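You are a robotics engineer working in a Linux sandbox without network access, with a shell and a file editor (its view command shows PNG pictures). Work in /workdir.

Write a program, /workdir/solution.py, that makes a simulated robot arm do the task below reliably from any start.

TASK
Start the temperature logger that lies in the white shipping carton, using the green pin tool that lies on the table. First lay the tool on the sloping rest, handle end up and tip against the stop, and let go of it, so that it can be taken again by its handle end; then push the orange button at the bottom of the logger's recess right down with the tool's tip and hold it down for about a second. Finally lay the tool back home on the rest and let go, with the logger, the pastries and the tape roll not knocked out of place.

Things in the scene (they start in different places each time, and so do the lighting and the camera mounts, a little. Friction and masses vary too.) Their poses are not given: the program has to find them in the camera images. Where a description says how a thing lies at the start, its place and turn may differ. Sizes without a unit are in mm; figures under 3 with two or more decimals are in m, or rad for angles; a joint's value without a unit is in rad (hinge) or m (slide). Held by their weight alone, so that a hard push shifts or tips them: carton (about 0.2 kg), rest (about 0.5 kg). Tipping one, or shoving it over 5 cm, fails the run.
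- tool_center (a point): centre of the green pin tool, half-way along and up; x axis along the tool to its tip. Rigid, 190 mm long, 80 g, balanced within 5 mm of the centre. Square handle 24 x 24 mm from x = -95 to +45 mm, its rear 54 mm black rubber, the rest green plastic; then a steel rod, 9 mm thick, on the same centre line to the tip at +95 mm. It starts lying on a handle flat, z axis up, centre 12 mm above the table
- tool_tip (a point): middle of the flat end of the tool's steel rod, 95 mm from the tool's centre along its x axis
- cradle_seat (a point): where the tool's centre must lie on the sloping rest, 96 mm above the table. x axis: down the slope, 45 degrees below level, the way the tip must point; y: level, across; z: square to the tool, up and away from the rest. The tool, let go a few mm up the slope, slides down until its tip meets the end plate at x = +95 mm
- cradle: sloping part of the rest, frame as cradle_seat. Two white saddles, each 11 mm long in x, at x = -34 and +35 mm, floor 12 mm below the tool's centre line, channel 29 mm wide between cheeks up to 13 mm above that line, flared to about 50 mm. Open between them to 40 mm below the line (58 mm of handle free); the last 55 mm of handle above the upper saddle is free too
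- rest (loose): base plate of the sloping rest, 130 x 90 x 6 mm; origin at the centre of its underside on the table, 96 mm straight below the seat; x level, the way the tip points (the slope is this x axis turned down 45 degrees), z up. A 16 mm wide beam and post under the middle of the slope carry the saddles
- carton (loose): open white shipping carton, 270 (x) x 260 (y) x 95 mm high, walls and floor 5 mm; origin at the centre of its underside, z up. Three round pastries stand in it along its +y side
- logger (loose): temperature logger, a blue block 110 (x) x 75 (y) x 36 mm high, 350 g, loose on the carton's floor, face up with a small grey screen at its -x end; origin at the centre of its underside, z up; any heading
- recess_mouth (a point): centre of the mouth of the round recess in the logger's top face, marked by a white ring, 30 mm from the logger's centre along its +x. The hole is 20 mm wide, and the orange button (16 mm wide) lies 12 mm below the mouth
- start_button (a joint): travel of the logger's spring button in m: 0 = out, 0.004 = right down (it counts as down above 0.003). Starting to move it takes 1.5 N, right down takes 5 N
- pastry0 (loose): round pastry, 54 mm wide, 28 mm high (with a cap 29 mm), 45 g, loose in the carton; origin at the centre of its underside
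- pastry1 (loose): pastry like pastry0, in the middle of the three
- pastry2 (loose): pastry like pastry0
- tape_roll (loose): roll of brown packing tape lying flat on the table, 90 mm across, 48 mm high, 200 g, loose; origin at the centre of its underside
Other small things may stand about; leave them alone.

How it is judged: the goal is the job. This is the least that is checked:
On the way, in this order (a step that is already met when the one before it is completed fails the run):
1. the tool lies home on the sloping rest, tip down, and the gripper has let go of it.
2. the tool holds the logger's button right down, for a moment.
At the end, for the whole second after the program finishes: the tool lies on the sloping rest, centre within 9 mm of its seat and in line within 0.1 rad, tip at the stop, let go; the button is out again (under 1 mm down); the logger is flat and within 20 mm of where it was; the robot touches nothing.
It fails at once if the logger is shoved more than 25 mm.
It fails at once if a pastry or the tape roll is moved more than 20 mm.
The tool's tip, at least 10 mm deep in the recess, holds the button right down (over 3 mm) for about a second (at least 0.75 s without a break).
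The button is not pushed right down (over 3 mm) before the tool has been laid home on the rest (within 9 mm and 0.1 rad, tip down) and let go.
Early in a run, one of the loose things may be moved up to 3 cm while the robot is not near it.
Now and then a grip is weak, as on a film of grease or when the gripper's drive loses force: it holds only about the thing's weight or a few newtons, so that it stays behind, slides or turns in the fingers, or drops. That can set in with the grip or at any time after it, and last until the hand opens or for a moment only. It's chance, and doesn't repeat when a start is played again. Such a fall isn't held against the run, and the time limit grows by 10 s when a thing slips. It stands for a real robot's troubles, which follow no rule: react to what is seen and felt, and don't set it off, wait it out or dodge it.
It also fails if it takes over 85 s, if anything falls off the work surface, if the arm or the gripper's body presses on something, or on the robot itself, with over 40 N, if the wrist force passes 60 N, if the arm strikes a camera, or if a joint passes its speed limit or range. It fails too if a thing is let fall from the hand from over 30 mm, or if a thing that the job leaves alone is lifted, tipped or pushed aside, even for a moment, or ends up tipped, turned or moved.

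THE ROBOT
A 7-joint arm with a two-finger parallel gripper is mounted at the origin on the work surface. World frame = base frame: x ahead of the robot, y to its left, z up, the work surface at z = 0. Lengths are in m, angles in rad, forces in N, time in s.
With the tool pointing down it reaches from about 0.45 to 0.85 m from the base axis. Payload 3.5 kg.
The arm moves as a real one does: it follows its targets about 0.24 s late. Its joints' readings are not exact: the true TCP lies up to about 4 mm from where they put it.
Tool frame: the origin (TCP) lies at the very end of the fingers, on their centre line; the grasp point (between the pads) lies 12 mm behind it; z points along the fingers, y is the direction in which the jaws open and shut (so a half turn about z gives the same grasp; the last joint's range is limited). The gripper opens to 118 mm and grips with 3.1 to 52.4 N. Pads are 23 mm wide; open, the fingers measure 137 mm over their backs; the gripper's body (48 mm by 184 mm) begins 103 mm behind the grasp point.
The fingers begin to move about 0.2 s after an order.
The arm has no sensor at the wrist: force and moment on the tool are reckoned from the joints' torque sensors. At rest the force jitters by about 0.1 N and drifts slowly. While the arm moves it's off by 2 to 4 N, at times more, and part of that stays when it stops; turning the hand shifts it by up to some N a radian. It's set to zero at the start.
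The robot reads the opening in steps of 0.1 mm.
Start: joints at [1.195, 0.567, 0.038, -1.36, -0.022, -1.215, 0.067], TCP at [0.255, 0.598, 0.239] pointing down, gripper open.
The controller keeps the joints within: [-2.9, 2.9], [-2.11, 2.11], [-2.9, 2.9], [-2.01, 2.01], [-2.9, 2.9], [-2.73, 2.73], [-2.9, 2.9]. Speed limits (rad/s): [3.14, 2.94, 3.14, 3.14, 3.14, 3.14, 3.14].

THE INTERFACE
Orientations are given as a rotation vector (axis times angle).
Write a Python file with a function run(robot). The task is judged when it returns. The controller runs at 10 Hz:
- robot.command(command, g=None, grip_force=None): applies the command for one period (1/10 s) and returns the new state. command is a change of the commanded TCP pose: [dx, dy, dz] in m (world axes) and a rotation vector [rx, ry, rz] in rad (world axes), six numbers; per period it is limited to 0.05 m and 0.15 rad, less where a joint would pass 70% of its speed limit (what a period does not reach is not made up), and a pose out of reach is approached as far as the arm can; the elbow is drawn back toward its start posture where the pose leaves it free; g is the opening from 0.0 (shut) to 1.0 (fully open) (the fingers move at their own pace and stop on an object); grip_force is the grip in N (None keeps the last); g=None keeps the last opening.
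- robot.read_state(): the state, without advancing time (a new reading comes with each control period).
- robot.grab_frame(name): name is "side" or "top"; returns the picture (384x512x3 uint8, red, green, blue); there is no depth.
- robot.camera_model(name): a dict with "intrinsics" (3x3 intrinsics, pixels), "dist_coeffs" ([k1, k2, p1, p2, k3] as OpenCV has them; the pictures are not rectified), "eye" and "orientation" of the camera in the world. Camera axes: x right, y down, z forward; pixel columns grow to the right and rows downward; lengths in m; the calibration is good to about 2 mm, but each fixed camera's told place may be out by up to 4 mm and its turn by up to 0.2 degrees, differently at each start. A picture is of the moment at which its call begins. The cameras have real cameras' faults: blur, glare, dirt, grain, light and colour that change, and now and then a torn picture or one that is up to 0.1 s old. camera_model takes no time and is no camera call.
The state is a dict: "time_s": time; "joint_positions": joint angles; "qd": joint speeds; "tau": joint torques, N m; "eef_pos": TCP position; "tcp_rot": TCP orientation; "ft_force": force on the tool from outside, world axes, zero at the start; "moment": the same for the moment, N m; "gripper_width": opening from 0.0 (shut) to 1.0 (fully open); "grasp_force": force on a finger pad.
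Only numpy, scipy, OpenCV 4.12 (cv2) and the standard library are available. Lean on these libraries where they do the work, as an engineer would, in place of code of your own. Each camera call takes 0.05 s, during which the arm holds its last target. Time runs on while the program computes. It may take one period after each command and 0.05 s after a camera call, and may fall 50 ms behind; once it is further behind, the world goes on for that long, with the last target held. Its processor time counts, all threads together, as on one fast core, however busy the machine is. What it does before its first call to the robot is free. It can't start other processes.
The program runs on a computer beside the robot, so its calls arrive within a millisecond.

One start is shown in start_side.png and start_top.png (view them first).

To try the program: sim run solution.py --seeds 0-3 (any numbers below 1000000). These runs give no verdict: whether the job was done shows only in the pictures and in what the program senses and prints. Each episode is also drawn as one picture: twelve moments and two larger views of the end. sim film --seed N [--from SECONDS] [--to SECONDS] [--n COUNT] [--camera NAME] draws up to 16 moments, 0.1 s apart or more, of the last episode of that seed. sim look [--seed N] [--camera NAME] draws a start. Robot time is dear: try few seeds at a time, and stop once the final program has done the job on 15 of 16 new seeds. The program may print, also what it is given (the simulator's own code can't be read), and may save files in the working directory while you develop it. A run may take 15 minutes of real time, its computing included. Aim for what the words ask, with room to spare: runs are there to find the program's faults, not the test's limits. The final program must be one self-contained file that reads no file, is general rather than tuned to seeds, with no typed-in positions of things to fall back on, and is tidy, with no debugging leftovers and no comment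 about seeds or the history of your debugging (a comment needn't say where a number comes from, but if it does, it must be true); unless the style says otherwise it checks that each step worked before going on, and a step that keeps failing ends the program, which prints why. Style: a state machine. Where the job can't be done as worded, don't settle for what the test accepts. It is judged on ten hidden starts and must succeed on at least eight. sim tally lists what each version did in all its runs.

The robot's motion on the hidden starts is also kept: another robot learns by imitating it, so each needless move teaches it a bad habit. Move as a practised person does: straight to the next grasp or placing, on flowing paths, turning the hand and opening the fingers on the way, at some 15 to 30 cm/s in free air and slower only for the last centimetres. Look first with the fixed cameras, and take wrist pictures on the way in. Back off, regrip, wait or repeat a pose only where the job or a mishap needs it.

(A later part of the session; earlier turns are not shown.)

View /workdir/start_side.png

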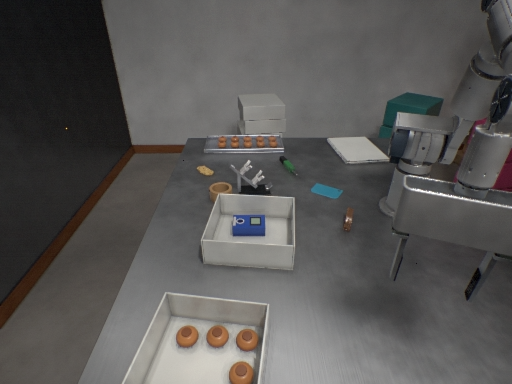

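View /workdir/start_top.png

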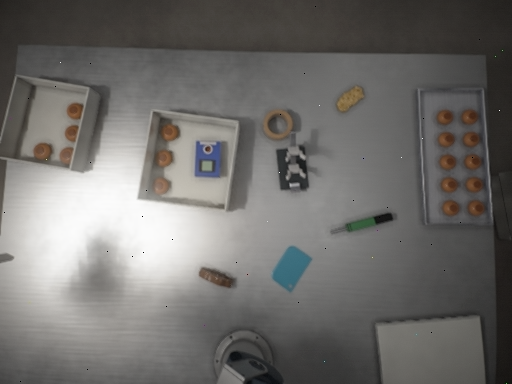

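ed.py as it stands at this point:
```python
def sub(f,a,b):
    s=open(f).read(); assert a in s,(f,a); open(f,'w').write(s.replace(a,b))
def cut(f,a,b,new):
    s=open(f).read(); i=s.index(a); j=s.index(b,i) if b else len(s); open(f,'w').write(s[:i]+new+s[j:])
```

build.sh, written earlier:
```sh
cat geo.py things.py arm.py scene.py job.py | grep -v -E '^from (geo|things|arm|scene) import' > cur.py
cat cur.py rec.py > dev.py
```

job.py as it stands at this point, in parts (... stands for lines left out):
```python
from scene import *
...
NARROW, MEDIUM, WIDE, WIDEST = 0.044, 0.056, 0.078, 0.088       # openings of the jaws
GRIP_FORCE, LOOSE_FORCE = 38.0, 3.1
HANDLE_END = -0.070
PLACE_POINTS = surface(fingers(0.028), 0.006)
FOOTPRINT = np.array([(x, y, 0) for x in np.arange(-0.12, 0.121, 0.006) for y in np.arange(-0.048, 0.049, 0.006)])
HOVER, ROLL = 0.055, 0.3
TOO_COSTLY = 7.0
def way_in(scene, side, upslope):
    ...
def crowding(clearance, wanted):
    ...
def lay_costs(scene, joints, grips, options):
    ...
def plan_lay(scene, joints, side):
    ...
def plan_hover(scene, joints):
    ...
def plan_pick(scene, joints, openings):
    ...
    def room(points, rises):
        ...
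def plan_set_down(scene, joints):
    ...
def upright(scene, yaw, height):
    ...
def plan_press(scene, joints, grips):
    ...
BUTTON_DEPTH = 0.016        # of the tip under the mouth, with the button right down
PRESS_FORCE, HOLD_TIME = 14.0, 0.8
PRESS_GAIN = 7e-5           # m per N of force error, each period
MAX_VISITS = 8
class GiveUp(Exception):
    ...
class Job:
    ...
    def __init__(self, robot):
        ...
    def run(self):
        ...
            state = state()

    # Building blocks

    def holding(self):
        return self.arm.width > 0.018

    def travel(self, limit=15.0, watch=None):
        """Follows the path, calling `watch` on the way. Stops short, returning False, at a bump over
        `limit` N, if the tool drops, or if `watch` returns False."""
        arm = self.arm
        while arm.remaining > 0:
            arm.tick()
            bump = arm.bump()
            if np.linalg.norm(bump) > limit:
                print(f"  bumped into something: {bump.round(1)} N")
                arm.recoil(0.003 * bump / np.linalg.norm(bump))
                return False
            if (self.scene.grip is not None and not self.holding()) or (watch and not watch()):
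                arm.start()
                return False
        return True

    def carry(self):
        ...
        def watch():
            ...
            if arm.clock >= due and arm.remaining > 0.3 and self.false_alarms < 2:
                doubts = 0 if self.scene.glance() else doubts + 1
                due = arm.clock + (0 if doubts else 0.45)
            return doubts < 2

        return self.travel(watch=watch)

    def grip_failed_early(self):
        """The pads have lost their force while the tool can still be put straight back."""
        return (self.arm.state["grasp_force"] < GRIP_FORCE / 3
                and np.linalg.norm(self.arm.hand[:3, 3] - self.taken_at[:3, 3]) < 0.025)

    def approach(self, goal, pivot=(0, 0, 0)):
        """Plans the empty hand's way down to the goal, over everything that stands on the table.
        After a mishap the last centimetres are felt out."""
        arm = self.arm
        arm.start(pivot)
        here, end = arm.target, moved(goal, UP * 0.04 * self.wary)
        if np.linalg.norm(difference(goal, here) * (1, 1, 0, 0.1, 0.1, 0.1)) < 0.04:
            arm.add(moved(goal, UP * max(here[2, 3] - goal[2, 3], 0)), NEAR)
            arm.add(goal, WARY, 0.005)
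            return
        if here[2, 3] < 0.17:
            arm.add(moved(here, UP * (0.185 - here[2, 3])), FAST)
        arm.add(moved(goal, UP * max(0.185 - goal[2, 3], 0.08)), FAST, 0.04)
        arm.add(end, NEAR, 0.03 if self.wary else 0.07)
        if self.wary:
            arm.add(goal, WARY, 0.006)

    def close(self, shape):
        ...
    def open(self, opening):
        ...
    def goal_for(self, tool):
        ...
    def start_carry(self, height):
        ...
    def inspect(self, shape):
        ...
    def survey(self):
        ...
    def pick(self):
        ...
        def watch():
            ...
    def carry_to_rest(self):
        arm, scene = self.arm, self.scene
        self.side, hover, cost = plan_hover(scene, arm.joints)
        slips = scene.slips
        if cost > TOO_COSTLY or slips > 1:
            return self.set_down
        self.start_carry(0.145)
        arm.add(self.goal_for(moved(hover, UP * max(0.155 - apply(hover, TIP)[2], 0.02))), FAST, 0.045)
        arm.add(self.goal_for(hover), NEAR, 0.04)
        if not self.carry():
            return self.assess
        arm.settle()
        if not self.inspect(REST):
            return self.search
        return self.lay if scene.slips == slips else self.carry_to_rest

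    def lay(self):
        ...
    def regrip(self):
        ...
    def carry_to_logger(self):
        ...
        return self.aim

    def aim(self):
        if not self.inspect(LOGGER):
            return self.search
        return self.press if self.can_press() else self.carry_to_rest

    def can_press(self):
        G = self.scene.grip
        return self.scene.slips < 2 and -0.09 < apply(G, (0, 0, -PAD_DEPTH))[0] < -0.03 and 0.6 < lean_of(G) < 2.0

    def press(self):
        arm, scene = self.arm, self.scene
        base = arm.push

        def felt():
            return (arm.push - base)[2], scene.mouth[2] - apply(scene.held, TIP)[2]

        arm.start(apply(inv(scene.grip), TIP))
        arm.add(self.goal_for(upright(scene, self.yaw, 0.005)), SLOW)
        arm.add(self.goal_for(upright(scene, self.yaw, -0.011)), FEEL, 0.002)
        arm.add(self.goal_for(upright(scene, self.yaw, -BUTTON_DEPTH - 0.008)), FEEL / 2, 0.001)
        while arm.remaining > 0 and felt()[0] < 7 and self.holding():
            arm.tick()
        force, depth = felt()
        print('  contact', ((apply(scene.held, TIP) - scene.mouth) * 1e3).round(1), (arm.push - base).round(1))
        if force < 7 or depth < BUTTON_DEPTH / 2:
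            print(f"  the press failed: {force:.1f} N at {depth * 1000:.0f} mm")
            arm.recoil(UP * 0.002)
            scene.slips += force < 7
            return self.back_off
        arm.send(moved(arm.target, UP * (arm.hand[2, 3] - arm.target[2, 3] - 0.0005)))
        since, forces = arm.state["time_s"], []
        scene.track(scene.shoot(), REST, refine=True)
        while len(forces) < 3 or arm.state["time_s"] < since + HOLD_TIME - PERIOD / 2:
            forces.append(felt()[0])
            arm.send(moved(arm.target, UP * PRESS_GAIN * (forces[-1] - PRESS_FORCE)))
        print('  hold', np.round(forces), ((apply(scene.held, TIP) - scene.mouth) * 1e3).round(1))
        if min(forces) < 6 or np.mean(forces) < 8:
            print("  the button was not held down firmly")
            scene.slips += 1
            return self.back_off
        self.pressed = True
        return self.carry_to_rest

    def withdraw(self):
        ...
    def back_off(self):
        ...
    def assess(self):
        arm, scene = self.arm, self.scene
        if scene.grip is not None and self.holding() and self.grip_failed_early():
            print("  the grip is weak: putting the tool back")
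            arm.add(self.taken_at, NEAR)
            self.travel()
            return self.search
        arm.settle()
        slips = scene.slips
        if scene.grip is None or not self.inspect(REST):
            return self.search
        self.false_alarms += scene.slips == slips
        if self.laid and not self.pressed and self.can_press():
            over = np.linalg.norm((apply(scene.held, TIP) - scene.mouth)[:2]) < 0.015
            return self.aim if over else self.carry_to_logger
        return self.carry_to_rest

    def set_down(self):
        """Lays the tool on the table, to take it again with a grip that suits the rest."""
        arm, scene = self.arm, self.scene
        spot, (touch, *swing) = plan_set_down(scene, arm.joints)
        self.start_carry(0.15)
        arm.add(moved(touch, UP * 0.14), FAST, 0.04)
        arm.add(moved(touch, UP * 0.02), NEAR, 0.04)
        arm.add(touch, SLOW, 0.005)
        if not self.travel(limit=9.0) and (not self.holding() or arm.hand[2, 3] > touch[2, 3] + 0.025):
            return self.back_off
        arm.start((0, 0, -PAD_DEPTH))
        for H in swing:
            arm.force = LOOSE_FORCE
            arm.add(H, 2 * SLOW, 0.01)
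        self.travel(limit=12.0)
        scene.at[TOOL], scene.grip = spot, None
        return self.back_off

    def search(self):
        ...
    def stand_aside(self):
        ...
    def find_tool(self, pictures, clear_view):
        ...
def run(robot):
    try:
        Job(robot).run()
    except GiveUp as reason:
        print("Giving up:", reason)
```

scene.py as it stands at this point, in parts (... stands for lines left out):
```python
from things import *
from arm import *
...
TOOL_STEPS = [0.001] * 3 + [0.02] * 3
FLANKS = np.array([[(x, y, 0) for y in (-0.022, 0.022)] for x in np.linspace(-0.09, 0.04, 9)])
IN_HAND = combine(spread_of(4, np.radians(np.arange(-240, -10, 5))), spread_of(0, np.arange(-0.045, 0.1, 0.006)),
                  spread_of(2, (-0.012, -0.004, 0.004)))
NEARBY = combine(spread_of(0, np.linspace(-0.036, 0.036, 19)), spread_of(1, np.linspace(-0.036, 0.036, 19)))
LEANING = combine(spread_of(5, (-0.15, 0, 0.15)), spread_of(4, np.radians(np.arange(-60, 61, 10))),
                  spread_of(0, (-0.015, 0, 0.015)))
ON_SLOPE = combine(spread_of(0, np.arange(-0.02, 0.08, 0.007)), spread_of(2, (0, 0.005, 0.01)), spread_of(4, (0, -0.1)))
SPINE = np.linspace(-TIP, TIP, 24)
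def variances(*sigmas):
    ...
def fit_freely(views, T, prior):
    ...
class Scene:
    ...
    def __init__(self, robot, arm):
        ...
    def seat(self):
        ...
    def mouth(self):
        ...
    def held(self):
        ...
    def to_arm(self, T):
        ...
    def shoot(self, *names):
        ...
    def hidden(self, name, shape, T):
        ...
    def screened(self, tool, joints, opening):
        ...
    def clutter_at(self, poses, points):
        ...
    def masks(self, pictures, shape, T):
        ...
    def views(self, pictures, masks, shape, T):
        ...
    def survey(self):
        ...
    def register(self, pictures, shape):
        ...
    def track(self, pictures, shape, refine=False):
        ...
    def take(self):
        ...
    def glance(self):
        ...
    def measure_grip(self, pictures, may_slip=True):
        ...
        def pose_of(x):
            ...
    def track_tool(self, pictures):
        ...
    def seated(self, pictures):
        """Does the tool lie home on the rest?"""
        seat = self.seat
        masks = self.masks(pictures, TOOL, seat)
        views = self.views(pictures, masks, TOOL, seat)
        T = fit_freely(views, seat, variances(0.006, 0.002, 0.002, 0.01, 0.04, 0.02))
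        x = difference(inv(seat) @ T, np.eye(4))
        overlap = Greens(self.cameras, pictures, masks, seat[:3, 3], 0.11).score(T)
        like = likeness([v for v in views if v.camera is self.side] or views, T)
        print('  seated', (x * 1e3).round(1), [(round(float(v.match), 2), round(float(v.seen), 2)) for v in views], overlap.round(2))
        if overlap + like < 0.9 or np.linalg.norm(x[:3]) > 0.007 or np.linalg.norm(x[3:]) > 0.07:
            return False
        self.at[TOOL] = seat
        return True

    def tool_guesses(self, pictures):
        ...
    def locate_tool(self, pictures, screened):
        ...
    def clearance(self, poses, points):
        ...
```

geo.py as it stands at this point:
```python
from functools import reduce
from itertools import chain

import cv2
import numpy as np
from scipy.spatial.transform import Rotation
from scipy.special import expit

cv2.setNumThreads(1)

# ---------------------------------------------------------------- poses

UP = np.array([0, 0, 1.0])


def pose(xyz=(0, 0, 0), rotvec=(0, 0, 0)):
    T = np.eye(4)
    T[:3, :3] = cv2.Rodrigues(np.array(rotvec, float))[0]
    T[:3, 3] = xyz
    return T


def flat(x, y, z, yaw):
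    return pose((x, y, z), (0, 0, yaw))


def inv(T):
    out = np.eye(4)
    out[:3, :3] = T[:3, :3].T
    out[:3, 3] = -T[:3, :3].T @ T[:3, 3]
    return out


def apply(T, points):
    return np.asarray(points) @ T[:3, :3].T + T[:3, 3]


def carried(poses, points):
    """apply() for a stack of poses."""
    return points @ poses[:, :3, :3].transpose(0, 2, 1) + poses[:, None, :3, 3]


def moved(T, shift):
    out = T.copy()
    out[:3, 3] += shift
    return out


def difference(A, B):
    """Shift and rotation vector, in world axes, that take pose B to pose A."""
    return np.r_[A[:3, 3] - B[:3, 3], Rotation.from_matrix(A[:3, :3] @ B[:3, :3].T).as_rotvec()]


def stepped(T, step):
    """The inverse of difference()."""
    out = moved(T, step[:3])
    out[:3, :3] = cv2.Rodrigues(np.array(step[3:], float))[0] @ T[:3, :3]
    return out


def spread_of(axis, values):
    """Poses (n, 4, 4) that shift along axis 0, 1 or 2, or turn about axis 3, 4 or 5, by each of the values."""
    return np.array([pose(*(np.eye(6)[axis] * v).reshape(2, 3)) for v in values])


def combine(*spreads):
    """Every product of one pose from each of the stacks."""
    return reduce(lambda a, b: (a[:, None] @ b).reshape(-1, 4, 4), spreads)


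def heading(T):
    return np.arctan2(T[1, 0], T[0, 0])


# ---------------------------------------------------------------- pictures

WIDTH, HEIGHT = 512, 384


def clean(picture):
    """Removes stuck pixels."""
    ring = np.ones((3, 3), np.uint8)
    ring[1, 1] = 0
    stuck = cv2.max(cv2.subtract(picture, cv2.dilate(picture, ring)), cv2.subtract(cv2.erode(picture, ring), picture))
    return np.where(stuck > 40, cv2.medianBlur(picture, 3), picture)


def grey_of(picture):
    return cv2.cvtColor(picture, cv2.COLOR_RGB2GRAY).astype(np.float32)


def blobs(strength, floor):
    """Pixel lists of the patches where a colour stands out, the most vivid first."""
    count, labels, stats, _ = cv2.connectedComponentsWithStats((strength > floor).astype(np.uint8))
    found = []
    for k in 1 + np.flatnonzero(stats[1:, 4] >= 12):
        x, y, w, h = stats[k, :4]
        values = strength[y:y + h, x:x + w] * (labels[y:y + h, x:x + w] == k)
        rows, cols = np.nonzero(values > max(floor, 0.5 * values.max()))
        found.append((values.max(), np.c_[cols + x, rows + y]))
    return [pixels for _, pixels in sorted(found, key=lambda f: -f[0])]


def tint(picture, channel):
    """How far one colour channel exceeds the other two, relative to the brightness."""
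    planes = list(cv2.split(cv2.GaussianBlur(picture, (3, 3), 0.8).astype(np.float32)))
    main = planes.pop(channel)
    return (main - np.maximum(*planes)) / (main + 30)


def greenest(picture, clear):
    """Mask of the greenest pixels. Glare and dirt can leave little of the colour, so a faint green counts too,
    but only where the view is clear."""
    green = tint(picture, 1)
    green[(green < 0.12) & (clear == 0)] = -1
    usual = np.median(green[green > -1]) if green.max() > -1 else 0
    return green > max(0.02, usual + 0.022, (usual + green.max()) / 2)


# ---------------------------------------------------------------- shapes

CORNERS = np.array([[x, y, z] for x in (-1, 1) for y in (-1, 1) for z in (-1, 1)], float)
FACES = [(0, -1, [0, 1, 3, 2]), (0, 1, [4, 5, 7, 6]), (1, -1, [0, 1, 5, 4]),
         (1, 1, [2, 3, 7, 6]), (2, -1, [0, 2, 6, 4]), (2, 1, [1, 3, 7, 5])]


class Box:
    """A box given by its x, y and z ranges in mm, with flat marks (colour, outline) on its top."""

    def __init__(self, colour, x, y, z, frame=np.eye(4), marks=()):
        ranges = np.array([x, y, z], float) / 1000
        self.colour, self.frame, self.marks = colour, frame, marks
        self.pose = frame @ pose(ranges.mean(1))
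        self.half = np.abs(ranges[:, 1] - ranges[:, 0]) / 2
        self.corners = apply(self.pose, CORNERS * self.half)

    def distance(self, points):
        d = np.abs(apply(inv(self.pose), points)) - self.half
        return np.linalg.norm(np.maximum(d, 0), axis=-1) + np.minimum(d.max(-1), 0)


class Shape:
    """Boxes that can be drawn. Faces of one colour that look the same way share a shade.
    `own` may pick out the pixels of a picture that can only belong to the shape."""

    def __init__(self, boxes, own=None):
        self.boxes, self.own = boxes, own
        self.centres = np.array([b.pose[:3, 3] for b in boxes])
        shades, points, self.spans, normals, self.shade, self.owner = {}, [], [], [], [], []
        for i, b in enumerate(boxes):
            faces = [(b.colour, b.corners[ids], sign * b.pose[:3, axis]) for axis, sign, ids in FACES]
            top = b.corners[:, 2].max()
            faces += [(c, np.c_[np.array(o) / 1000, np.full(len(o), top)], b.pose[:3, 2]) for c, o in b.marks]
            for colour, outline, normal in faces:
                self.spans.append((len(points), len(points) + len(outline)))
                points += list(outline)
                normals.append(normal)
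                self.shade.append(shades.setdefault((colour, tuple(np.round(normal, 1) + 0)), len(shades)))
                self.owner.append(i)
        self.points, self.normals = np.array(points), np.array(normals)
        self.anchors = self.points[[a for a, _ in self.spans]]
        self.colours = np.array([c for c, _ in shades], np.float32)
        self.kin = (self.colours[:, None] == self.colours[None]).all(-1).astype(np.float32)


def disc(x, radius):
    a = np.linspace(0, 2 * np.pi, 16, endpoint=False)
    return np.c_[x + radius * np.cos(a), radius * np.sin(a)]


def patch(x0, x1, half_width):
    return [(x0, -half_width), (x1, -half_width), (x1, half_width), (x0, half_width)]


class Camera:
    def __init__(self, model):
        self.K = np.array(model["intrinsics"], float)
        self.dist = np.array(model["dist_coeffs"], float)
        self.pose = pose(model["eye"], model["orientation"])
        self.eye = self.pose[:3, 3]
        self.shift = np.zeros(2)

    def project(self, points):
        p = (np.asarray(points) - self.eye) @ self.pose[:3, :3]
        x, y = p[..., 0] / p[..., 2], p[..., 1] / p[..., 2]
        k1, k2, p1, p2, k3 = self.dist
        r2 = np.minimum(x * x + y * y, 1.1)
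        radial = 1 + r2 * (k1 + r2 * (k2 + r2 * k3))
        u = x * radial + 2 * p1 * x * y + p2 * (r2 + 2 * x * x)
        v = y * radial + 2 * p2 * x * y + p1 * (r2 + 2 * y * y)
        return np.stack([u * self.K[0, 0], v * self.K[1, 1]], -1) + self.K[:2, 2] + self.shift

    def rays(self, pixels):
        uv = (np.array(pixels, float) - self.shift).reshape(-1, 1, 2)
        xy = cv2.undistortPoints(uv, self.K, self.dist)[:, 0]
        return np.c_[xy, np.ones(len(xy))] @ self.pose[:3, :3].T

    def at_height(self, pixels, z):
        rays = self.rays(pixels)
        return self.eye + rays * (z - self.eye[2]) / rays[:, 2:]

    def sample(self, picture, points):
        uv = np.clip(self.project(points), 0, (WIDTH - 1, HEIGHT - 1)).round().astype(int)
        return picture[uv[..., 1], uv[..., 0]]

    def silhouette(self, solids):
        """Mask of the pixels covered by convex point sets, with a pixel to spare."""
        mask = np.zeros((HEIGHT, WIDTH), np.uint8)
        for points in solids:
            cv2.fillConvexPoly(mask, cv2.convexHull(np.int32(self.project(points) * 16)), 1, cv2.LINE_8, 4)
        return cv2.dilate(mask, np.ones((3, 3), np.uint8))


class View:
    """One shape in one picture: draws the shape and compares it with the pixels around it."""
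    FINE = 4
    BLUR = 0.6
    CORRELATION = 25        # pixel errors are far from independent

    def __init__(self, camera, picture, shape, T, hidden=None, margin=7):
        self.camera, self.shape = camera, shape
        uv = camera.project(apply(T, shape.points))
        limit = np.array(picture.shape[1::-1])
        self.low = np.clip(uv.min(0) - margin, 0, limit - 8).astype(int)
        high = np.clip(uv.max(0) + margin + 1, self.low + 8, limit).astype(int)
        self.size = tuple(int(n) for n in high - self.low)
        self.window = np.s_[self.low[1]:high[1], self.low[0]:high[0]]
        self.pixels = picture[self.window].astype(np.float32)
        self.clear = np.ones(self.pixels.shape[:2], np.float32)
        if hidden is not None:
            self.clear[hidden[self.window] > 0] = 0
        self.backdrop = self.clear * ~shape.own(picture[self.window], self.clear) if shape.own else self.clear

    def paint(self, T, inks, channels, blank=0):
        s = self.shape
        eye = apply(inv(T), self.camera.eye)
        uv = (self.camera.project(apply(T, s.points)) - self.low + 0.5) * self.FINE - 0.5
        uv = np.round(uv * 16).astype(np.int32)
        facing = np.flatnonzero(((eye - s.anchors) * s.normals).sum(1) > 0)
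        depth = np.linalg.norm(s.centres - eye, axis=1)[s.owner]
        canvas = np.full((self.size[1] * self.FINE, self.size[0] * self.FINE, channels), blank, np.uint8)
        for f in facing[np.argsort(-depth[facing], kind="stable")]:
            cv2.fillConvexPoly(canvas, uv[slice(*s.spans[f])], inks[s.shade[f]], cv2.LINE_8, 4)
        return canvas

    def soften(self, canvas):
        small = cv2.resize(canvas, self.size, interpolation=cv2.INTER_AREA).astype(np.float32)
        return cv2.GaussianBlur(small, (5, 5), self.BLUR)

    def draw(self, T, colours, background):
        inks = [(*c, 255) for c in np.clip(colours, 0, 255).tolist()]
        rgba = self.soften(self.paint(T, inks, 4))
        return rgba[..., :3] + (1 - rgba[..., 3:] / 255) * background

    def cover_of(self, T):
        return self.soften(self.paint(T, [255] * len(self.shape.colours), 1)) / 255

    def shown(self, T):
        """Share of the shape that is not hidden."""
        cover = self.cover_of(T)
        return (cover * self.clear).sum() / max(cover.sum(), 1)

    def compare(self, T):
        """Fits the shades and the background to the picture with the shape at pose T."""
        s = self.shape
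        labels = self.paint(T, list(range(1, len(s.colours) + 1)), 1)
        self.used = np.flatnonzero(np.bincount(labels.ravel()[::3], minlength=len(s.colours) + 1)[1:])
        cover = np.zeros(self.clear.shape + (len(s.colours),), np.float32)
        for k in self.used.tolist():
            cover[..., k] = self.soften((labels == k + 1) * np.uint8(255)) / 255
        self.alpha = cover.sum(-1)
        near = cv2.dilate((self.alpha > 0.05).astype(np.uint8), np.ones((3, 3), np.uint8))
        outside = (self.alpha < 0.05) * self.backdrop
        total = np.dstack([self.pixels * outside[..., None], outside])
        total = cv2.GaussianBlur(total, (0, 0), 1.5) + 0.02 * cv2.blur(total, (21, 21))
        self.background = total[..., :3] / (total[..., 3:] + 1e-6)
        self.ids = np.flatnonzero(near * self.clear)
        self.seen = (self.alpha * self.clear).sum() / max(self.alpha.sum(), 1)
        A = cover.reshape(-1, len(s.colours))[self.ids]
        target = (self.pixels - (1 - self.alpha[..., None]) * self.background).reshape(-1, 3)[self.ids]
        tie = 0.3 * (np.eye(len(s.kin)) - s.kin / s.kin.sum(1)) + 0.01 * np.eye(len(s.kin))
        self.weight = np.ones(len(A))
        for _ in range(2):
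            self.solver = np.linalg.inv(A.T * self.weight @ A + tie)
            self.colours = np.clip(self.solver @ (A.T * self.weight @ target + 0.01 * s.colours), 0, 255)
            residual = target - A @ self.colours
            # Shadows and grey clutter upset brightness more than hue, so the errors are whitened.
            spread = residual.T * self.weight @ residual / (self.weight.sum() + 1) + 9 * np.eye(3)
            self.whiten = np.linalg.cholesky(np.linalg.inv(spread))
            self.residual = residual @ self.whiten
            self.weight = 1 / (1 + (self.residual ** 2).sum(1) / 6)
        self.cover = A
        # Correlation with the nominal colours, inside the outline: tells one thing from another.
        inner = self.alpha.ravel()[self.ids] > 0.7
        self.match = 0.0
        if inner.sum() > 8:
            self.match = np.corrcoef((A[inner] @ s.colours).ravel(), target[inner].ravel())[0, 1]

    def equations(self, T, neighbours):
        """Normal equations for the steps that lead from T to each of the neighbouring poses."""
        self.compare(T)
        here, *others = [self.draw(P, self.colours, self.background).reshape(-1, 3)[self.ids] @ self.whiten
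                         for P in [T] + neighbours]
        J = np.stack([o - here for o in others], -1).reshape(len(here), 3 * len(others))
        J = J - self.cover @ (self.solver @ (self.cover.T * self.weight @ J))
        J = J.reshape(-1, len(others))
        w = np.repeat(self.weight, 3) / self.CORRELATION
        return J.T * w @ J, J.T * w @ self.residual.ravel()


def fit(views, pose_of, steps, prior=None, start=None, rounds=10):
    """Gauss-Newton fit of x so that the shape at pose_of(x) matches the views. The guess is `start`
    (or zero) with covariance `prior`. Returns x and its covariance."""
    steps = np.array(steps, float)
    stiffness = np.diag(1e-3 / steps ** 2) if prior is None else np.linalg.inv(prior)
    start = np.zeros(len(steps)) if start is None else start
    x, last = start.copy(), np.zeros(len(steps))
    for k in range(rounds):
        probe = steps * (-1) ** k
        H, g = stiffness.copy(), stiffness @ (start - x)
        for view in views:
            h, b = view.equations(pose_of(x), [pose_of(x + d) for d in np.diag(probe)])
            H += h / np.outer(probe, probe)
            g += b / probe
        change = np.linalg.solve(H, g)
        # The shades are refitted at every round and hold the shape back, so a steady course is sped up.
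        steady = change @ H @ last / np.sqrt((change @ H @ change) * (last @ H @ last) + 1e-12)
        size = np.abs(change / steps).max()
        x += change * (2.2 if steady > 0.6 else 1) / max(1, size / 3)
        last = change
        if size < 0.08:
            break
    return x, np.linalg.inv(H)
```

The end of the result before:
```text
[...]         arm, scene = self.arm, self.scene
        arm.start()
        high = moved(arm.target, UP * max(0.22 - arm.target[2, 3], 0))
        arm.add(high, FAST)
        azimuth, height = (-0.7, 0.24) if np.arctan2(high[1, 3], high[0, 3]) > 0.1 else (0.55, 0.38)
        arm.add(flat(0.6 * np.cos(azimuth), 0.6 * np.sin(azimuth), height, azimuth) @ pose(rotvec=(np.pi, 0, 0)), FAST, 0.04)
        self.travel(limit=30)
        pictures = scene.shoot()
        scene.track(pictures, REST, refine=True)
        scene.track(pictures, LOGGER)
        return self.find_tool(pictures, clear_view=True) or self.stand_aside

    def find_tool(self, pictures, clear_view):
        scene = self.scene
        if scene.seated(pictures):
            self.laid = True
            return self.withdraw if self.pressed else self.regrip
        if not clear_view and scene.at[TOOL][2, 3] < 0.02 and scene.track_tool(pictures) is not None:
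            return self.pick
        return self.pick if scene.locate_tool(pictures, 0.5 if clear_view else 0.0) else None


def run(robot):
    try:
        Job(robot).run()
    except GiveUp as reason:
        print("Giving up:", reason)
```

```bash
cd /workdir && export OPENBLAS_NUM_THREADS=1 && python - <<'E'
from ed import *
sub('job.py','''    def travel(self''','''    def limp(self):
        return self.arm.state["grasp_force"] < GRIP_FORCE / 3

    def unreliable(self):
        """The tool keeps shifting in this grip, or has shifted and the pads have not got their force back."""
        return self.scene.slips > (0 if self.limp() else 1)

    def travel(self''')
sub('job.py','''        return (self.arm.state["grasp_force"] < GRIP_FORCE / 3
                and np.linalg.norm(self.arm.hand[:3, 3] - self.taken_at[:3, 3]) < 0.025)''','''        return self.limp() and np.linalg.norm(self.arm.hand[:3, 3] - self.taken_at[:3, 3]) < 0.025''')
sub('job.py','''        slips = scene.slips
        if cost > TOO_COSTLY or slips > 1:
            return self.set_down
''','''        if cost > TOO_COSTLY or self.unreliable():
            return self.set_down
        slips = scene.slips
''')
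sub('job.py','return self.scene.slips < 2 and -0.09','return not self.unreliable() and -0.09')
cut('job.py','        if self.laid and not self.pressed and self.can_press():','    def set_down','''        if self.pressed or not self.laid or not self.can_press():
            return self.carry_to_rest
        if np.linalg.norm((apply(scene.held, TIP) - scene.mouth)[:2]) < 0.015:
            return self.aim
        _, self.yaw = plan_press(scene, arm.joints, scene.grip[None])
        return self.carry_to_logger

''')
sub('job.py','''        return self.press if self.can_press() else self.carry_to_rest
''','''        if not self.can_press():
            return self.carry_to_rest
        off = np.linalg.norm((apply(self.scene.held, TIP) - self.scene.mouth)[:2])
        return self.press if off < 0.025 else self.carry_to_logger
''')
s=open('job.py').read();i=s.index('    def can_press');j=s.index('    def press(');blk=s[i:j];s=s[:i]+s[j:]
s=s.replace('    def travel(self',blk+'    def travel(self')
i=s.index('    def grip_failed_early');j=s.index('    def approach(');blk=s[i:j];s=s[:i]+s[j:]
s=s.replace('    def unreliable(self',blk+'    def unreliable(self');open('job.py','w').write(s)
sub('job.py','''        self.pressed = True
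''','''        print(f"  held the button for {arm.state['time_s'] - since:.1f} s with {min(forces):.0f} to {max(forces):.0f} N,"
              f" the tip {felt()[1] * 1000:.0f} mm deep")
        self.pressed = True
''')
sub('job.py','''        Job(robot).run()
''','''        Job(robot).run()
        print("Done: the button has been held down and the tool is home.")
''')
sub('job.py','''            print("  the button was not held down firmly")''','''            print("  the button was not held down firmly")''')
sub('scene.py','''        like = likeness([v for v in views if v.camera is self.side] or views, T)
''','''        like = max((likeness([view], T) for view in views), default=0)
''')
sub('geo.py','''        found.append((values.max(), np.c_[cols + x, rows + y]))
''','''        if len(rows) >= 6:
            found.append((values.max(), np.c_[cols + x, rows + y]))
''')
open('head.txt','w').write('''"""Starts a temperature logger with a pin tool, and lays the tool back on its sloping rest.

    survey > pick > carry_to_rest > lay > regrip > carry_to_logger > aim > press > carry_to_rest > lay > withdraw

Things are found by drawing box models of them into the fixed cameras' pictures and fitting their poses.
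Before each fine move the held tool is measured in the same way, which takes out the errors of the arm and
of the cameras' calibration. Slips, drops and bumps lead to the mishap states, which find the tool and go on.
Poses are 4 x 4 matrices. Lengths are in m, except the sizes of the models, which are in mm.
"""
''')
E
cat > final.sh <<'E'
sh build.sh
(cat head.txt; grep -v -E "print\('  " cur.py) | python -c "
import sys,re
s=sys.stdin.read()
s=re.sub(r'\n*(# -{20,} .*)\n+',r'\n\n\n\1\n\n',s)
s=re.sub(r'(# -{20,} .*)\n\n(def|class) ',r'\1\n\n\n\2 ',s)
open('solution.py','w').write(s)"
E
sh final.sh; python -m pyflakes solution.py 2>&1 | head; awk 'length>120{print FILENAME": "FNR": "length}' solution.py; wc -l solution.py; sed -n 1,60p solution.py; sed -n '/^class Scene/,/^class GiveUp/p' solution.py
```

```text
solution.py: 509: 139
solution.py: 586: 130
solution.py: 760: 121
solution.py: 904: 123
solution.py: 909: 130
solution.py: 1126: 124
solution.py: 1133: 126
solution.py: 1224: 123
solution.py: 1519: 121
solution.py: 1593: 125
1615 solution.py
"""Starts a temperature logger with a pin tool, and lays the tool back on its sloping rest.

    survey > pick > carry_to_rest > lay > regrip > carry_to_logger > aim > press > carry_to_rest > lay > withdraw

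Things are found by drawing box models of them into the fixed cameras' pictures and fitting their poses.
Before each fine move the held tool is measured in the same way, which takes out the errors of the arm and
of the cameras' calibration. Slips, drops and bumps lead to the mishap states, which find the tool and go on.
Poses are 4 x 4 matrices. Lengths are in m, except the sizes of the models, which are in mm.
"""
from functools import reduce
from itertools import chain

import cv2
import numpy as np
from scipy.spatial.transform import Rotation
from scipy.special import expit

cv2.setNumThreads(1)


# ---------------------------------------------------------------- poses

UP = np.array([0, 0, 1.0])


def pose(xyz=(0, 0, 0), rotvec=(0, 0, 0)):
    T = np.eye(4)
    T[:3, :3] = cv2.Rodrigues(np.array(rotvec, float))[0]
    T[:3, 3] = xyz
    return T


def flat(x, y, z, yaw):
    return pose((x, y, z), (0, 0, yaw))


def inv(T):
    out = np.eye(4)
    out[:3, :3] = T[:3, :3].T
    out[:3, 3] = -T[:3, :3].T @ T[:3, 3]
    return out


def apply(T, points):
    return np.asarray(points) @ T[:3, :3].T + T[:3, 3]


def carried(poses, points):
    """apply() for a stack of poses."""
    return points @ poses[:, :3, :3].transpose(0, 2, 1) + poses[:, None, :3, 3]


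def moved(T, shift):
    out = T.copy()
    out[:3, 3] += shift
    return out


def difference(A, B):
    """Shift and rotation vector, in world axes, that take pose B to pose A."""
class Scene:
    """Poses of the things as the top camera places them, and how that differs from the arm's readings."""

    def __init__(self, robot, arm):
        self.robot, self.arm = robot, arm
        self.cameras = {name: Camera(robot.camera_model(name)) for name in ("side", "top")}
        self.top, self.side = self.cameras["top"], self.cameras["side"]
        self.at = {}                # shape: pose
        self.carton = None
        self.first_place = None     # of the tool
        self.clutter = None         # outlines of everything but the tool in the first top picture
        self.patches = {}           # (camera name, shape): how it looked at the start
        self.blocked = []           # places where the fingers met something unseen
        self.side_shifts = []       # (place, pixel shift that makes the side camera agree with the top one)
        self.grip = None            # TCP pose in the tool's frame while it is held
        self.bias = np.zeros(3)     # seen position less the arm's reading
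        self.doubt = np.eye(9) * 0.0035 ** 2    # covariance of the bias and of the tool's pose in the hand
        self.measured_at = np.eye(4)            # hand pose at which the bias was last measured
        self.slips = 0              # times the tool was seen to have shifted in the present grip

    @property
    def seat(self):
        return self.at[REST] @ SEAT

    @property
    def mouth(self):
        return apply(self.at[LOGGER], MOUTH)

    @property
    def held(self):
        return moved(self.arm.hand @ inv(self.grip), self.bias)

    def to_arm(self, T):
        return moved(T, -self.bias)

    def shoot(self, *names):
        pictures = {name: clean(self.robot.grab_frame(name)) for name in names or self.cameras}
        self.arm.state = self.robot.read_state()
        return pictures

    def hidden(self, name, shape, T):
        """Mask of the pixels where something known may stand between a camera and the shape at pose T."""
        camera = self.cameras[name]
        solids = [s + self.bias for s in robot_solids(self.arm.joints, self.arm.width)]
        others = [apply(self.carton, w.corners) for w in WALLS] if name == "side" else []
        if shape is TOOL:
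            others += [apply(self.at[REST], b.corners) for b in REST.boxes]
            solids += [apply(self.at[REST], b.corners) for b in CHEEKS]
        elif self.grip is not None:
            solids += [apply(self.held, b.corners) for b in TOOL.boxes]
        elif self.at[TOOL][2, 3] > 0.05:
            solids += [apply(self.at[TOOL], b.corners) for b in TOOL.boxes]
        depth = np.linalg.norm(T[:3, 3] - camera.eye)
        solids += [c for c in others if np.linalg.norm(c.mean(0) - camera.eye) < depth - 0.04]
        return camera.silhouette(solids)

    def screened(self, tool, joints, opening):
        """Share of the tool's handle that the robot, so posed, would hide from the top camera."""
        return self.top.sample(self.top.silhouette(robot_solids(joints, opening)), apply(tool, FLANKS)).any(1).mean()

    def clutter_at(self, poses, points):
        """How many of the points, carried to each pose, come low over something that stands on the table."""
        world = carried(poses, points)
        low = np.nonzero(world[..., 2] < 0.06)
        return np.bincount(low[0], self.top.sample(self.clutter, world[low]), len(poses))

    def masks(self, pictures, shape, T):
        """Readies the cameras for a look at the shape near pose T."""
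        if self.side_shifts:
            self.side.shift = min(self.side_shifts, key=lambda s: np.linalg.norm(s[0] - T[:2, 3]))[1]
        return {name: self.hidden(name, shape, T) for name in pictures}

    def views(self, pictures, masks, shape, T):
        """The views that show enough of the shape."""
        views = [View(self.cameras[name], pictures[name], shape, T, masks[name]) for name in pictures]
        return [v for v in views if v.shown(T) > 0.15]

    def survey(self):
        top = clean(np.sort([self.robot.grab_frame("top") for _ in range(3)], 0)[1])
        pictures = self.shoot("side")
        self.at = {shape: find(self.top, top)
                   for shape, find in ((LOGGER, find_logger), (REST, find_rest), (TOOL, find_tool))}
        if any(T is None for T in self.at.values()):
            return False
        self.carton = find_carton(self.top, top, self.at[LOGGER])
        for shape in self.at:
            self.register(pictures, shape)
        self.first_place = self.at[TOOL]
        own = self.top.silhouette([apply(self.first_place, b.corners) for b in TOOL.boxes])
        edges = cv2.morphologyEx(cv2.GaussianBlur(top, (0, 0), 1.2), cv2.MORPH_GRADIENT, np.ones((3, 3), np.uint8)).max(-1)
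        self.clutter = (edges > 8 + 2 * np.median(edges)) & ~cv2.dilate(own, np.ones((11, 11), np.uint8)).astype(bool)
        pictures["top"] = top
        for shape in (LOGGER, REST):
            for name, hidden in self.masks(pictures, shape, self.at[shape]).items():
                self.patches[name, shape] = seen_patch(self.cameras[name], grey_of(pictures[name]), shape, self.at[shape], hidden)
        return True

    def register(self, pictures, shape):
        """Finds the pixel shift that makes the side camera agree with the top camera about a thing."""
        T = self.at[shape]
        views = self.views(pictures, self.masks(pictures, shape, T), shape, T)
        pixel = self.side.pose[:3, :2] * np.linalg.norm(T[:3, 3] - self.side.eye) / self.side.K[0, 0]
        doubt = 0.5 if self.side_shifts else 2.0
        x, _ = fit(views, lambda x: moved(T, pixel @ x), (0.4, 0.4), variances(doubt, doubt))
        shift = self.side.project(T[:3, 3] + pixel @ x) - self.side.project(T[:3, 3])
        self.side_shifts.append((T[:2, 3], self.side.shift + shift))

    def track(self, pictures, shape, refine=False):
        """Looks whether a standing thing has been moved by a few centimetres; True if it has.
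        With `refine`, small changes are taken over too if the top camera sees it."""
        old = self.at[shape]
        masks = self.masks(pictures, shape, old)
        guesses = {}
        for name, picture in pictures.items():
            shown = View(self.cameras[name], picture, shape, old, masks[name]).shown(old)
            if shown > (0.65 if name == "top" else 0.45):
                score, T = self.patches[name, shape].find(grey_of(picture), old, 12, masks[name])
                if score > 0.45:
                    guesses[name] = moved(old, (T - old)[:3, 3])
        if not guesses:
            return False
        from_above = "top" in guesses
        T, refine = guesses["top" if from_above else "side"], refine and from_above
        if not refine and np.linalg.norm((T - old)[:2, 3] * (1, 1 if from_above else 0.5)) < 0.0035:
            return False
        views = self.views({name: pictures[name] for name in guesses}, masks, shape, T)
        x, _ = fit(views, planar(T), PLANAR_STEPS, variances(0.006, 0.006, 0.06))
        T = planar(T)(x)
        shifted = np.linalg.norm((T - old)[:2, 3] * (1, 1 if from_above else 0.7)) > 0.004
        if shifted or refine:
            self.at[shape] = T
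        if shifted and shape is LOGGER and from_above:
            self.carton = find_carton(self.top, pictures["top"], T)
        return shifted

    def take(self):
        """The jaws have closed on the tool: it is centred between them, and otherwise where it was seen."""
        tool = self.at[TOOL]
        G = inv(tool) @ moved(self.arm.hand, self.bias)
        along, _, above = apply(G, (0, 0, -PAD_DEPTH))
        self.grip, self.slips = grip(along, above, lean_of(G)), 0
        link = np.zeros((9, 3))
        link[:3], link[[3, 5]] = np.eye(3), -tool[:3, [0, 2]].T
        own = variances(0, 0, 0, 0.004, 0.0003, 0.0007, 0.005, 0.008, 0.004)
        self.doubt = link @ self.doubt[:3, :3] @ link.T + own

    def glance(self):
        """While the arm moves: False if the tool's green shows where it should not be. A picture may be old."""
        pictures, T = self.shoot("side"), self.held
        way = difference(self.arm.before @ inv(self.grip), self.arm.hand @ inv(self.grip))
        poses = np.array([stepped(T, way * share) for share in (0, 0.35, 0.7)])
        greens = Greens(self.cameras, pictures, self.masks(pictures, TOOL, T), T[:3, 3], 0.15)
        overlap, pixels = greens.overlap(poses)
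        return greens.count < 25 or overlap.max() > 0.4

    def measure_grip(self, pictures, may_slip=True):
        """Refines the bias and the grip from pictures of the tool in the resting hand, and finds the
        new grip if the tool has slipped. True if the tool was found about where it was expected."""
        T = guess = self.held
        masks = self.masks(pictures, TOOL, T)
        pads = moved(self.arm.hand, self.bias) @ pose((0, 0, -PAD_DEPTH))
        greens = Greens(self.cameras, pictures, masks, pads[:3, 3], 0.15)
        if may_slip:
            poses = np.concatenate([T[None], pads @ IN_HAND])
            change = np.linalg.norm(poses[:, :3, 3] - T[:3, 3], axis=1) + 0.1 * (1 - poses[:, :3, 0] @ T[:3, 0])
            guess = poses[np.argmax(greens.overlap(poses)[0] - change - 0.03 * (change > 1e-6))]
        start = np.r_[0, 0, 0, difference(inv(T) @ guess, np.eye(4))]

        def pose_of(x):
            return moved(T @ pose(x[3:6], x[6:]), x[:3])

        # The arm's error changes with its posture.
        wander = 0.0003 + 0.005 * min(extent(difference(self.arm.hand, self.measured_at)), 0.4)
        firm = self.doubt + variances(wander, wander, wander, 0.0007, 0, 0.0003, 0.002, 0.006, 0.002)
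        loose = firm + may_slip * variances(0, 0, 0, 0.008, 0, 0.008, 0, 0.12, 0)
        # Fit as if the tool may have slipped, then see whether what was measured also suits a firm grip.
        views = self.views(pictures, masks, TOOL, guess)
        x, doubt = fit(views, pose_of, [0.001] * 3 + TOOL_STEPS, loose, start, rounds=16)
        info = np.linalg.inv(doubt) - np.linalg.inv(loose)
        pull = np.linalg.solve(doubt, x) - np.linalg.solve(loose, start)
        firm_doubt = np.linalg.inv(info + np.linalg.inv(firm))
        firm_x = firm_doubt @ pull
        surprise = 2 * pull @ x - x @ info @ x - pull @ firm_x
        slipped = expit((surprise - 16) / 3)
        x, doubt = firm_x + slipped * (x - firm_x), firm_doubt + slipped * (doubt + (loose - firm) / 10 - firm_doubt)
        if slipped > 0.5 and greens.score(pose_of(x)) < 0.45:
            return False
        if np.linalg.norm(x[3:6]) > 0.016 or abs(x[7]) > 0.08:
            print("  the tool has shifted in the fingers")
            self.slips += 1
        self.bias, self.doubt, self.measured_at = self.bias + x[:3], doubt, self.arm.hand
        self.grip = inv(pose(x[3:6], x[6:])) @ self.grip
        return slipped < 0.4

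    def track_tool(self, pictures):
        """Follows the tool as it lies flat near its last place. Returns None if it is not seen there,
        else whether it has moved."""
        old = self.at[TOOL]
        masks = self.masks(pictures, TOOL, old)
        greens = Greens(self.cameras, pictures, masks, old[:3, 3], 0.11)
        poses = old @ NEARBY
        overlap, pixels = greens.overlap(poses)
        was = greens.score(old)
        best = np.argmax(overlap - np.linalg.norm(NEARBY[:, :3, 3], axis=1))
        T = poses[best]
        if overlap[best] < 0.55 or pixels[best] < 60:
            return None
        x, doubt = fit(self.views(pictures, masks, TOOL, T), planar(T), PLANAR_STEPS, variances(0.006, 0.006, 0.03))
        T = planar(T)(x)
        way = (T - old)[:2, 3]
        doubt = old[:2, :2] @ doubt[:2, :2] @ old[:2, :2].T + variances(0.001, 0.001 if "top" in pictures else 0.0035)
        moved_off = way @ np.linalg.solve(doubt, way) > 9 and greens.score(T) > was
        if moved_off:
            self.at[TOOL] = T
        return bool(moved_off)

    def seated(self, pictures):
        """Does the tool lie home on the rest?"""
        seat = self.seat
        masks = self.masks(pictures, TOOL, seat)
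        views = self.views(pictures, masks, TOOL, seat)
        T = fit_freely(views, seat, variances(0.006, 0.002, 0.002, 0.01, 0.04, 0.02))
        x = difference(inv(seat) @ T, np.eye(4))
        overlap = Greens(self.cameras, pictures, masks, seat[:3, 3], 0.11).score(T)
        like = max((likeness([view], T) for view in views), default=0)
        if overlap + like < 0.9 or np.linalg.norm(x[:3]) > 0.007 or np.linalg.norm(x[3:]) > 0.07:
            return False
        self.at[TOOL] = seat
        return True

    def tool_guesses(self, pictures):
        """Likely poses of a fallen tool for each green patch in the top picture: (score, pose, views, greens)."""
        for pixels in blobs(tint(pictures["top"], 1), 0.06)[:3]:
            points = self.top.at_height(pixels, 0.02)
            middle = points.mean(0)
            if not 0.25 < np.linalg.norm(middle) < 0.9 or middle[0] < 0.1:
                continue
            masks = self.masks(pictures, TOOL, pose(middle))
            greens = Greens(self.cameras, pictures, masks, middle + UP * 0.03, 0.12)
            centres = [self.top.at_height(pixels.mean(0), z)[0] for z in np.arange(TOOL_HALF, 0.125, 0.007)]
            axis = np.linalg.eigh(np.cov(points[:, :2].T))[1][:, 1]
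            families = [self.seat @ ON_SLOPE]
            for yaw in np.arctan2(axis[1], axis[0]) + np.array([0, np.pi]):
                poses = combine(np.array([flat(*centre, yaw) for centre in centres]), LEANING)
                poses = poses[poses[:, 2, 3] > np.abs(poses[:, 2, 0]) * TIP[0]]
                poses = poses[self.clearance(poses, SPINE) > 0.002]
                slope = np.sign(poses[:, 2, 0].round(1))
                families += [poses[slope == kind] for kind in np.unique(slope)]
            for poses in families:
                scores = greens.overlap(poses)[0] - 0.3 * poses[:, 2, 3]
                T = poses[scores.argmax()]
                views = self.views(pictures, masks, TOOL, T)
                yield scores.max() + likeness(views, T), T, views, greens

    def locate_tool(self, pictures, screened):
        """Finds the tool after a mishap, however it lies, if no more than that share of it is screened."""
        fitted = []
        for _, guess, views, greens in sorted(self.tool_guesses(pictures), key=lambda g: -g[0])[:2]:
            T = fit_freely(views, guess, variances(0.01, 0.01, 0.006, 0.01, 0.1, 0.2))
            fitted.append((likeness(views, T) + greens.score(T), T))
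        score, T = max(fitted, key=lambda f: f[0], default=(0, np.eye(4)))
        pitch = -np.arcsin(T[2, 0])
        if score < 1.2 or self.screened(T, self.arm.joints, self.arm.width) > screened:
            return False
        floor = TOOL_HALF + CARTON_FLOOR * (np.abs(apply(inv(self.carton), T[:3, 3])[:2]).max() < 0.13)
        if T[2, 3] < floor + 0.006 and abs(pitch) < 0.1:
            self.at[TOOL] = flat(*self.top.at_height(self.top.project(T[:3, 3]), floor)[0], heading(T))
        else:
            self.at[TOOL] = flat(*T[:3, 3], heading(T)) @ pose(rotvec=(0, pitch, 0))
        return True

    def clearance(self, poses, points):
        """Least distance from the points, carried to each pose, to the rest, the carton and the logger."""
        world = carried(poses, points)
        least = np.full(len(poses), 0.02)
        for T, boxes in ((self.at[REST], REST.boxes), (self.carton, WALLS), (self.at[LOGGER], LOGGER.boxes)):
            local = apply(inv(T), world)
            corners = np.vstack([b.corners for b in boxes])
            close = ((local > corners.min(0) - 0.02) & (local < corners.max(0) + 0.02)).all(-1)
            if close.any():
                np.minimum.at(least, np.nonzero(close)[0], np.min([b.distance(local[close]) for b in boxes], 0))
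        return least


# ---------------------------------------------------------------- planning

NARROW, MEDIUM, WIDE, WIDEST = 0.044, 0.056, 0.078, 0.088       # openings of the jaws
GRIP_FORCE, LOOSE_FORCE = 38.0, 3.1
HANDLE_END = -0.070
PLACE_POINTS = surface(fingers(0.028), 0.006)
FOOTPRINT = np.array([(x, y, 0) for x in np.arange(-0.12, 0.121, 0.006) for y in np.arange(-0.048, 0.049, 0.006)])
HOVER, ROLL = 0.055, 0.3
TOO_COSTLY = 7.0


def way_in(scene, side, upslope):
    """Tool poses that lead into the saddles; the last is where it is let go. The channel is barely wider than
    the handle and catches it if it comes in flat and off centre. So the tool is rolled to one side, dips its
    low edge between the cheeks, and moves that edge towards its cheek before the other edge follows."""
    return np.array([scene.seat @ pose((-upslope, side * y, z), (-side * ROLL, 0, 0))
                     for y, z in ((-0.0028, 0.026), (0.0056, 0.009), (0.002, 0.0055))])


def crowding(clearance, wanted):
    return (np.maximum(wanted - clearance, 0) / (0.4 * wanted)) ** 2


def lay_costs(scene, joints, grips, options):
    """Costs of laying the tool with each grip, the arm coming from the matching joints, by each way in."""
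    ways = np.array([way_in(scene, *option) for option in options])
    first, last = ((ways[:, k] @ grips[:, None]).reshape(-1, 4, 4) for k in (0, -1))
    cost = strain(*follow(np.repeat(joints, len(options), 0), first)) + crowding(scene.clearance(last, PLACE_POINTS), 0.009)
    return cost.reshape(len(grips), -1)


def plan_lay(scene, joints, side):
    """The best way in for the held tool, rolled to the given side, and its cost."""
    upslopes = np.array([0.0035, 0.005, 0.0065, 0.008])
    costs = lay_costs(scene, joints[None], scene.grip[None], [(side, u) for u in upslopes])[0] + 60 * np.abs(upslopes - 0.005)
    return way_in(scene, side, upslopes[costs.argmin()]), costs.min()


def plan_hover(scene, joints):
    """Chooses the side to roll to, and a tool pose just over the rest that is tilted no further than it
    takes for the top camera to see it past the arm. Returns both, and the cost of the laying."""
    tilts = np.array([(roll, pitch) for roll in (0, -0.15, 0.15, -0.3, 0.3) for pitch in (0, -0.25, 0.15)])
    plans = {side: plan_lay(scene, joints, side) for side in (-1, 1)}
    options = [(side, stepped(way[0], np.r_[UP * HOVER, scene.at[REST][:3, :2] @ tilt]), cost + np.linalg.norm(tilt))
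               for side, (way, cost) in plans.items() for tilt in tilts]
    sides, tools, costs = map(np.array, zip(*options))
    q, short = follow(np.tile(joints, (len(tools), 1)), tools @ scene.grip)
    costs += strain(q, short) / 4 + 0.3 * Rotation.from_matrix(tools[:, :3, :3] @ scene.held[:3, :3].T).magnitude()
    best, least = 0, np.inf
    for k in np.argsort(costs):
        if costs[k] < least:
            hidden = scene.screened(tools[k], q[k], 2 * TOOL_HALF)
            least, best = min((least, best), (costs[k] + 3 * max(hidden - 0.45, 0), k))
    return sides[best], tools[best], plans[sides[best]][1]


def plan_pick(scene, joints, openings):
    """Chooses the grip on the lying tool that suits both the pick and the laying on the rest.
    Returns the grip, the opening to come in with, and the cost of the pick alone."""
    options = []
    for lean in np.radians(np.arange(-30, 66, 5)):
        above = 0.005 + PAD_DEPTH * np.cos(lean) + 0.0115 * abs(np.sin(lean)) - TOOL_HALF
        middle = 0.009 * np.tan(lean) + 0.002
        for along, cost in ((middle, 0.0), (HANDLE_END, 0.8), (-0.055, 1.0), (-0.04, 1.0), (0.025, 1.0)):
            options.append((grip(along, above, lean), cost + 0.05 * abs(lean - 0.3)))
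    grips, preference = map(np.array, zip(*options))
    picks = scene.at[TOOL] @ grips

    def room(points, rises):
        return np.min([scene.clearance(pose(UP * rise) @ picks, points) for rise in rises], 0)

    body, jaws = surface(BODY), [surface(fingers(opening), 0.012) for opening in openings]
    gaps = np.minimum(room(body, (0, 0.03)), [room(points, np.arange(0, 0.13, 0.02)) for points in jaws])
    clutter = scene.clutter_at(picks, body) + [scene.clutter_at(picks, points) for points in jaws]
    entry = crowding(gaps, 0.016) + 2 * np.tanh(clutter / 15) + 0.4 * np.arange(len(openings))[:, None]
    at_pick, short = follow(np.tile(joints, (len(picks), 1)), picks)
    pick_cost = strain(at_pick, short) + entry.min(0) + crowding(room(PLACE_POINTS, (0, 0.015)), 0.006)
    for place in scene.blocked:
        pick_cost += 3 * (np.linalg.norm(picks[:, :2, 3] - place[:2], axis=1) < 0.02)
    place_cost = lay_costs(scene, at_pick, grips, [(-1, 0.005), (1, 0.005)]).min(1)
    best = np.argmin(preference + pick_cost + np.minimum(place_cost, TOO_COSTLY))
    return grips[best], openings[entry[:, best].argmin()], pick_cost[best]


def plan_set_down(scene, joints):
    """Finds a free place near the tool's first one from which it can be taken with the hand leaning well over.
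    Returns the place and the hand poses that lay the held tool there. A hanging tool touches down with its
    lower end and then swings flat between loosely held pads."""
    tool, lean = scene.held, lean_of(scene.grip)
    along, _, above = apply(scene.grip, (0, 0, -PAD_DEPTH))
    pitch = np.arctan2(-tool[2, 0], tool[2, 2])
    if abs(pitch) < 0.9 and -0.55 < lean < 0.85:
        way = [scene.grip]
    else:
        end = TIP * np.sign(pitch)
        steps = np.linspace((pitch, lean), (0, np.clip(lean - pitch, -0.2, 0.6)), 5)
        way = [pose(end, (0, p, 0)) @ pose(-end) @ grip(along, above, a) for p, a in steps]
        way[0] = moved(way[0], -UP * (TOOL_HALF - 0.002) * abs(np.sin(pitch)) ** 3)
    way = np.array([moved(H, UP * max(0.004 - TOOL_HALF - apply(H, PLACE_POINTS)[:, 2].min(), 0)) for H in way])
    changes = np.array([(x, y, turn) for x in np.arange(-0.21, 0.04, 0.03) for y in np.arange(-0.09, 0.13, 0.03)
                        for turn in (-0.5, 0, 0.5)])
    spots = np.array([moved(scene.first_place @ flat(0, 0, 0, turn), (x, y, 0)) for x, y, turn in changes])
    costs = np.linalg.norm(changes * (5, 5, 0.6), axis=1) + 0.3 * scene.clutter_at(spots, FOOTPRINT)
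    for H in (way[0], way[-1], grip(HANDLE_END, 0.008, np.radians(55))):
        costs += strain(*follow(np.tile(joints, (len(spots), 1)), spots @ H))
        costs += crowding(scene.clearance(spots @ H, surface(BODY + fingers(MEDIUM), 0.015)), 0.02)
    spot = spots[costs.argmin()]
    return spot, [scene.to_arm(spot @ H) for H in way]


def upright(scene, yaw, height):
    """Pose of the tool standing with its tip `height` over the recess, turned `yaw` from the rest's heading."""
    return flat(*scene.mouth + UP * height, heading(scene.at[REST]) + yaw) @ pose(rotvec=(0, np.pi / 2, 0)) @ pose(-TIP)


def plan_press(scene, joints, grips):
    """Chooses among grips on the handle's end, and how far to turn the hand on the way to the logger."""
    yaws = np.radians(np.arange(-100, 101, 20))
    at_seat, short = follow(np.tile(joints, (len(grips), 1)), scene.seat @ grips)
    cost = strain(at_seat, short) + 0.15 * np.abs([np.pi / 2 - lean_of(G) for G in grips])
    presses = (np.array([upright(scene, yaw, -0.016) for yaw in yaws]) @ grips[:, None]).reshape(-1, 4, 4)
    # The top camera should see the tool: past the gripper's body, with the hand leaning away from it.
    towards = scene.top.eye - scene.mouth
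    sight = scene.mouth + UP * 0.09 + towards * np.linspace(0.15, 0.3, 6)[:, None]
    past_body = BODY[0].distance((sight - presses[:, None, :3, 3]) @ presses[:, :3, :3]).min(1)
    hiding = np.clip(1 - past_body / 0.03, 0, 1) + np.maximum(-presses[:, :2, 2] @ towards[:2], 0) / np.hypot(*towards[:2])
    reach = strain(*follow(np.repeat(at_seat, len(yaws), 0), presses))
    cost = cost[:, None] + (reach + hiding).reshape(len(grips), -1) + 0.25 * np.abs(yaws)
    g, y = np.unravel_index(cost.argmin(), cost.shape)
    return grips[g], yaws[y]


# ---------------------------------------------------------------- the state machine

BUTTON_DEPTH = 0.016        # of the tip under the mouth, with the button right down
PRESS_FORCE, HOLD_TIME = 14.0, 0.8
PRESS_GAIN = 7e-5           # m per N of force error, each period
MAX_VISITS = 8


class GiveUp(Exception):
```

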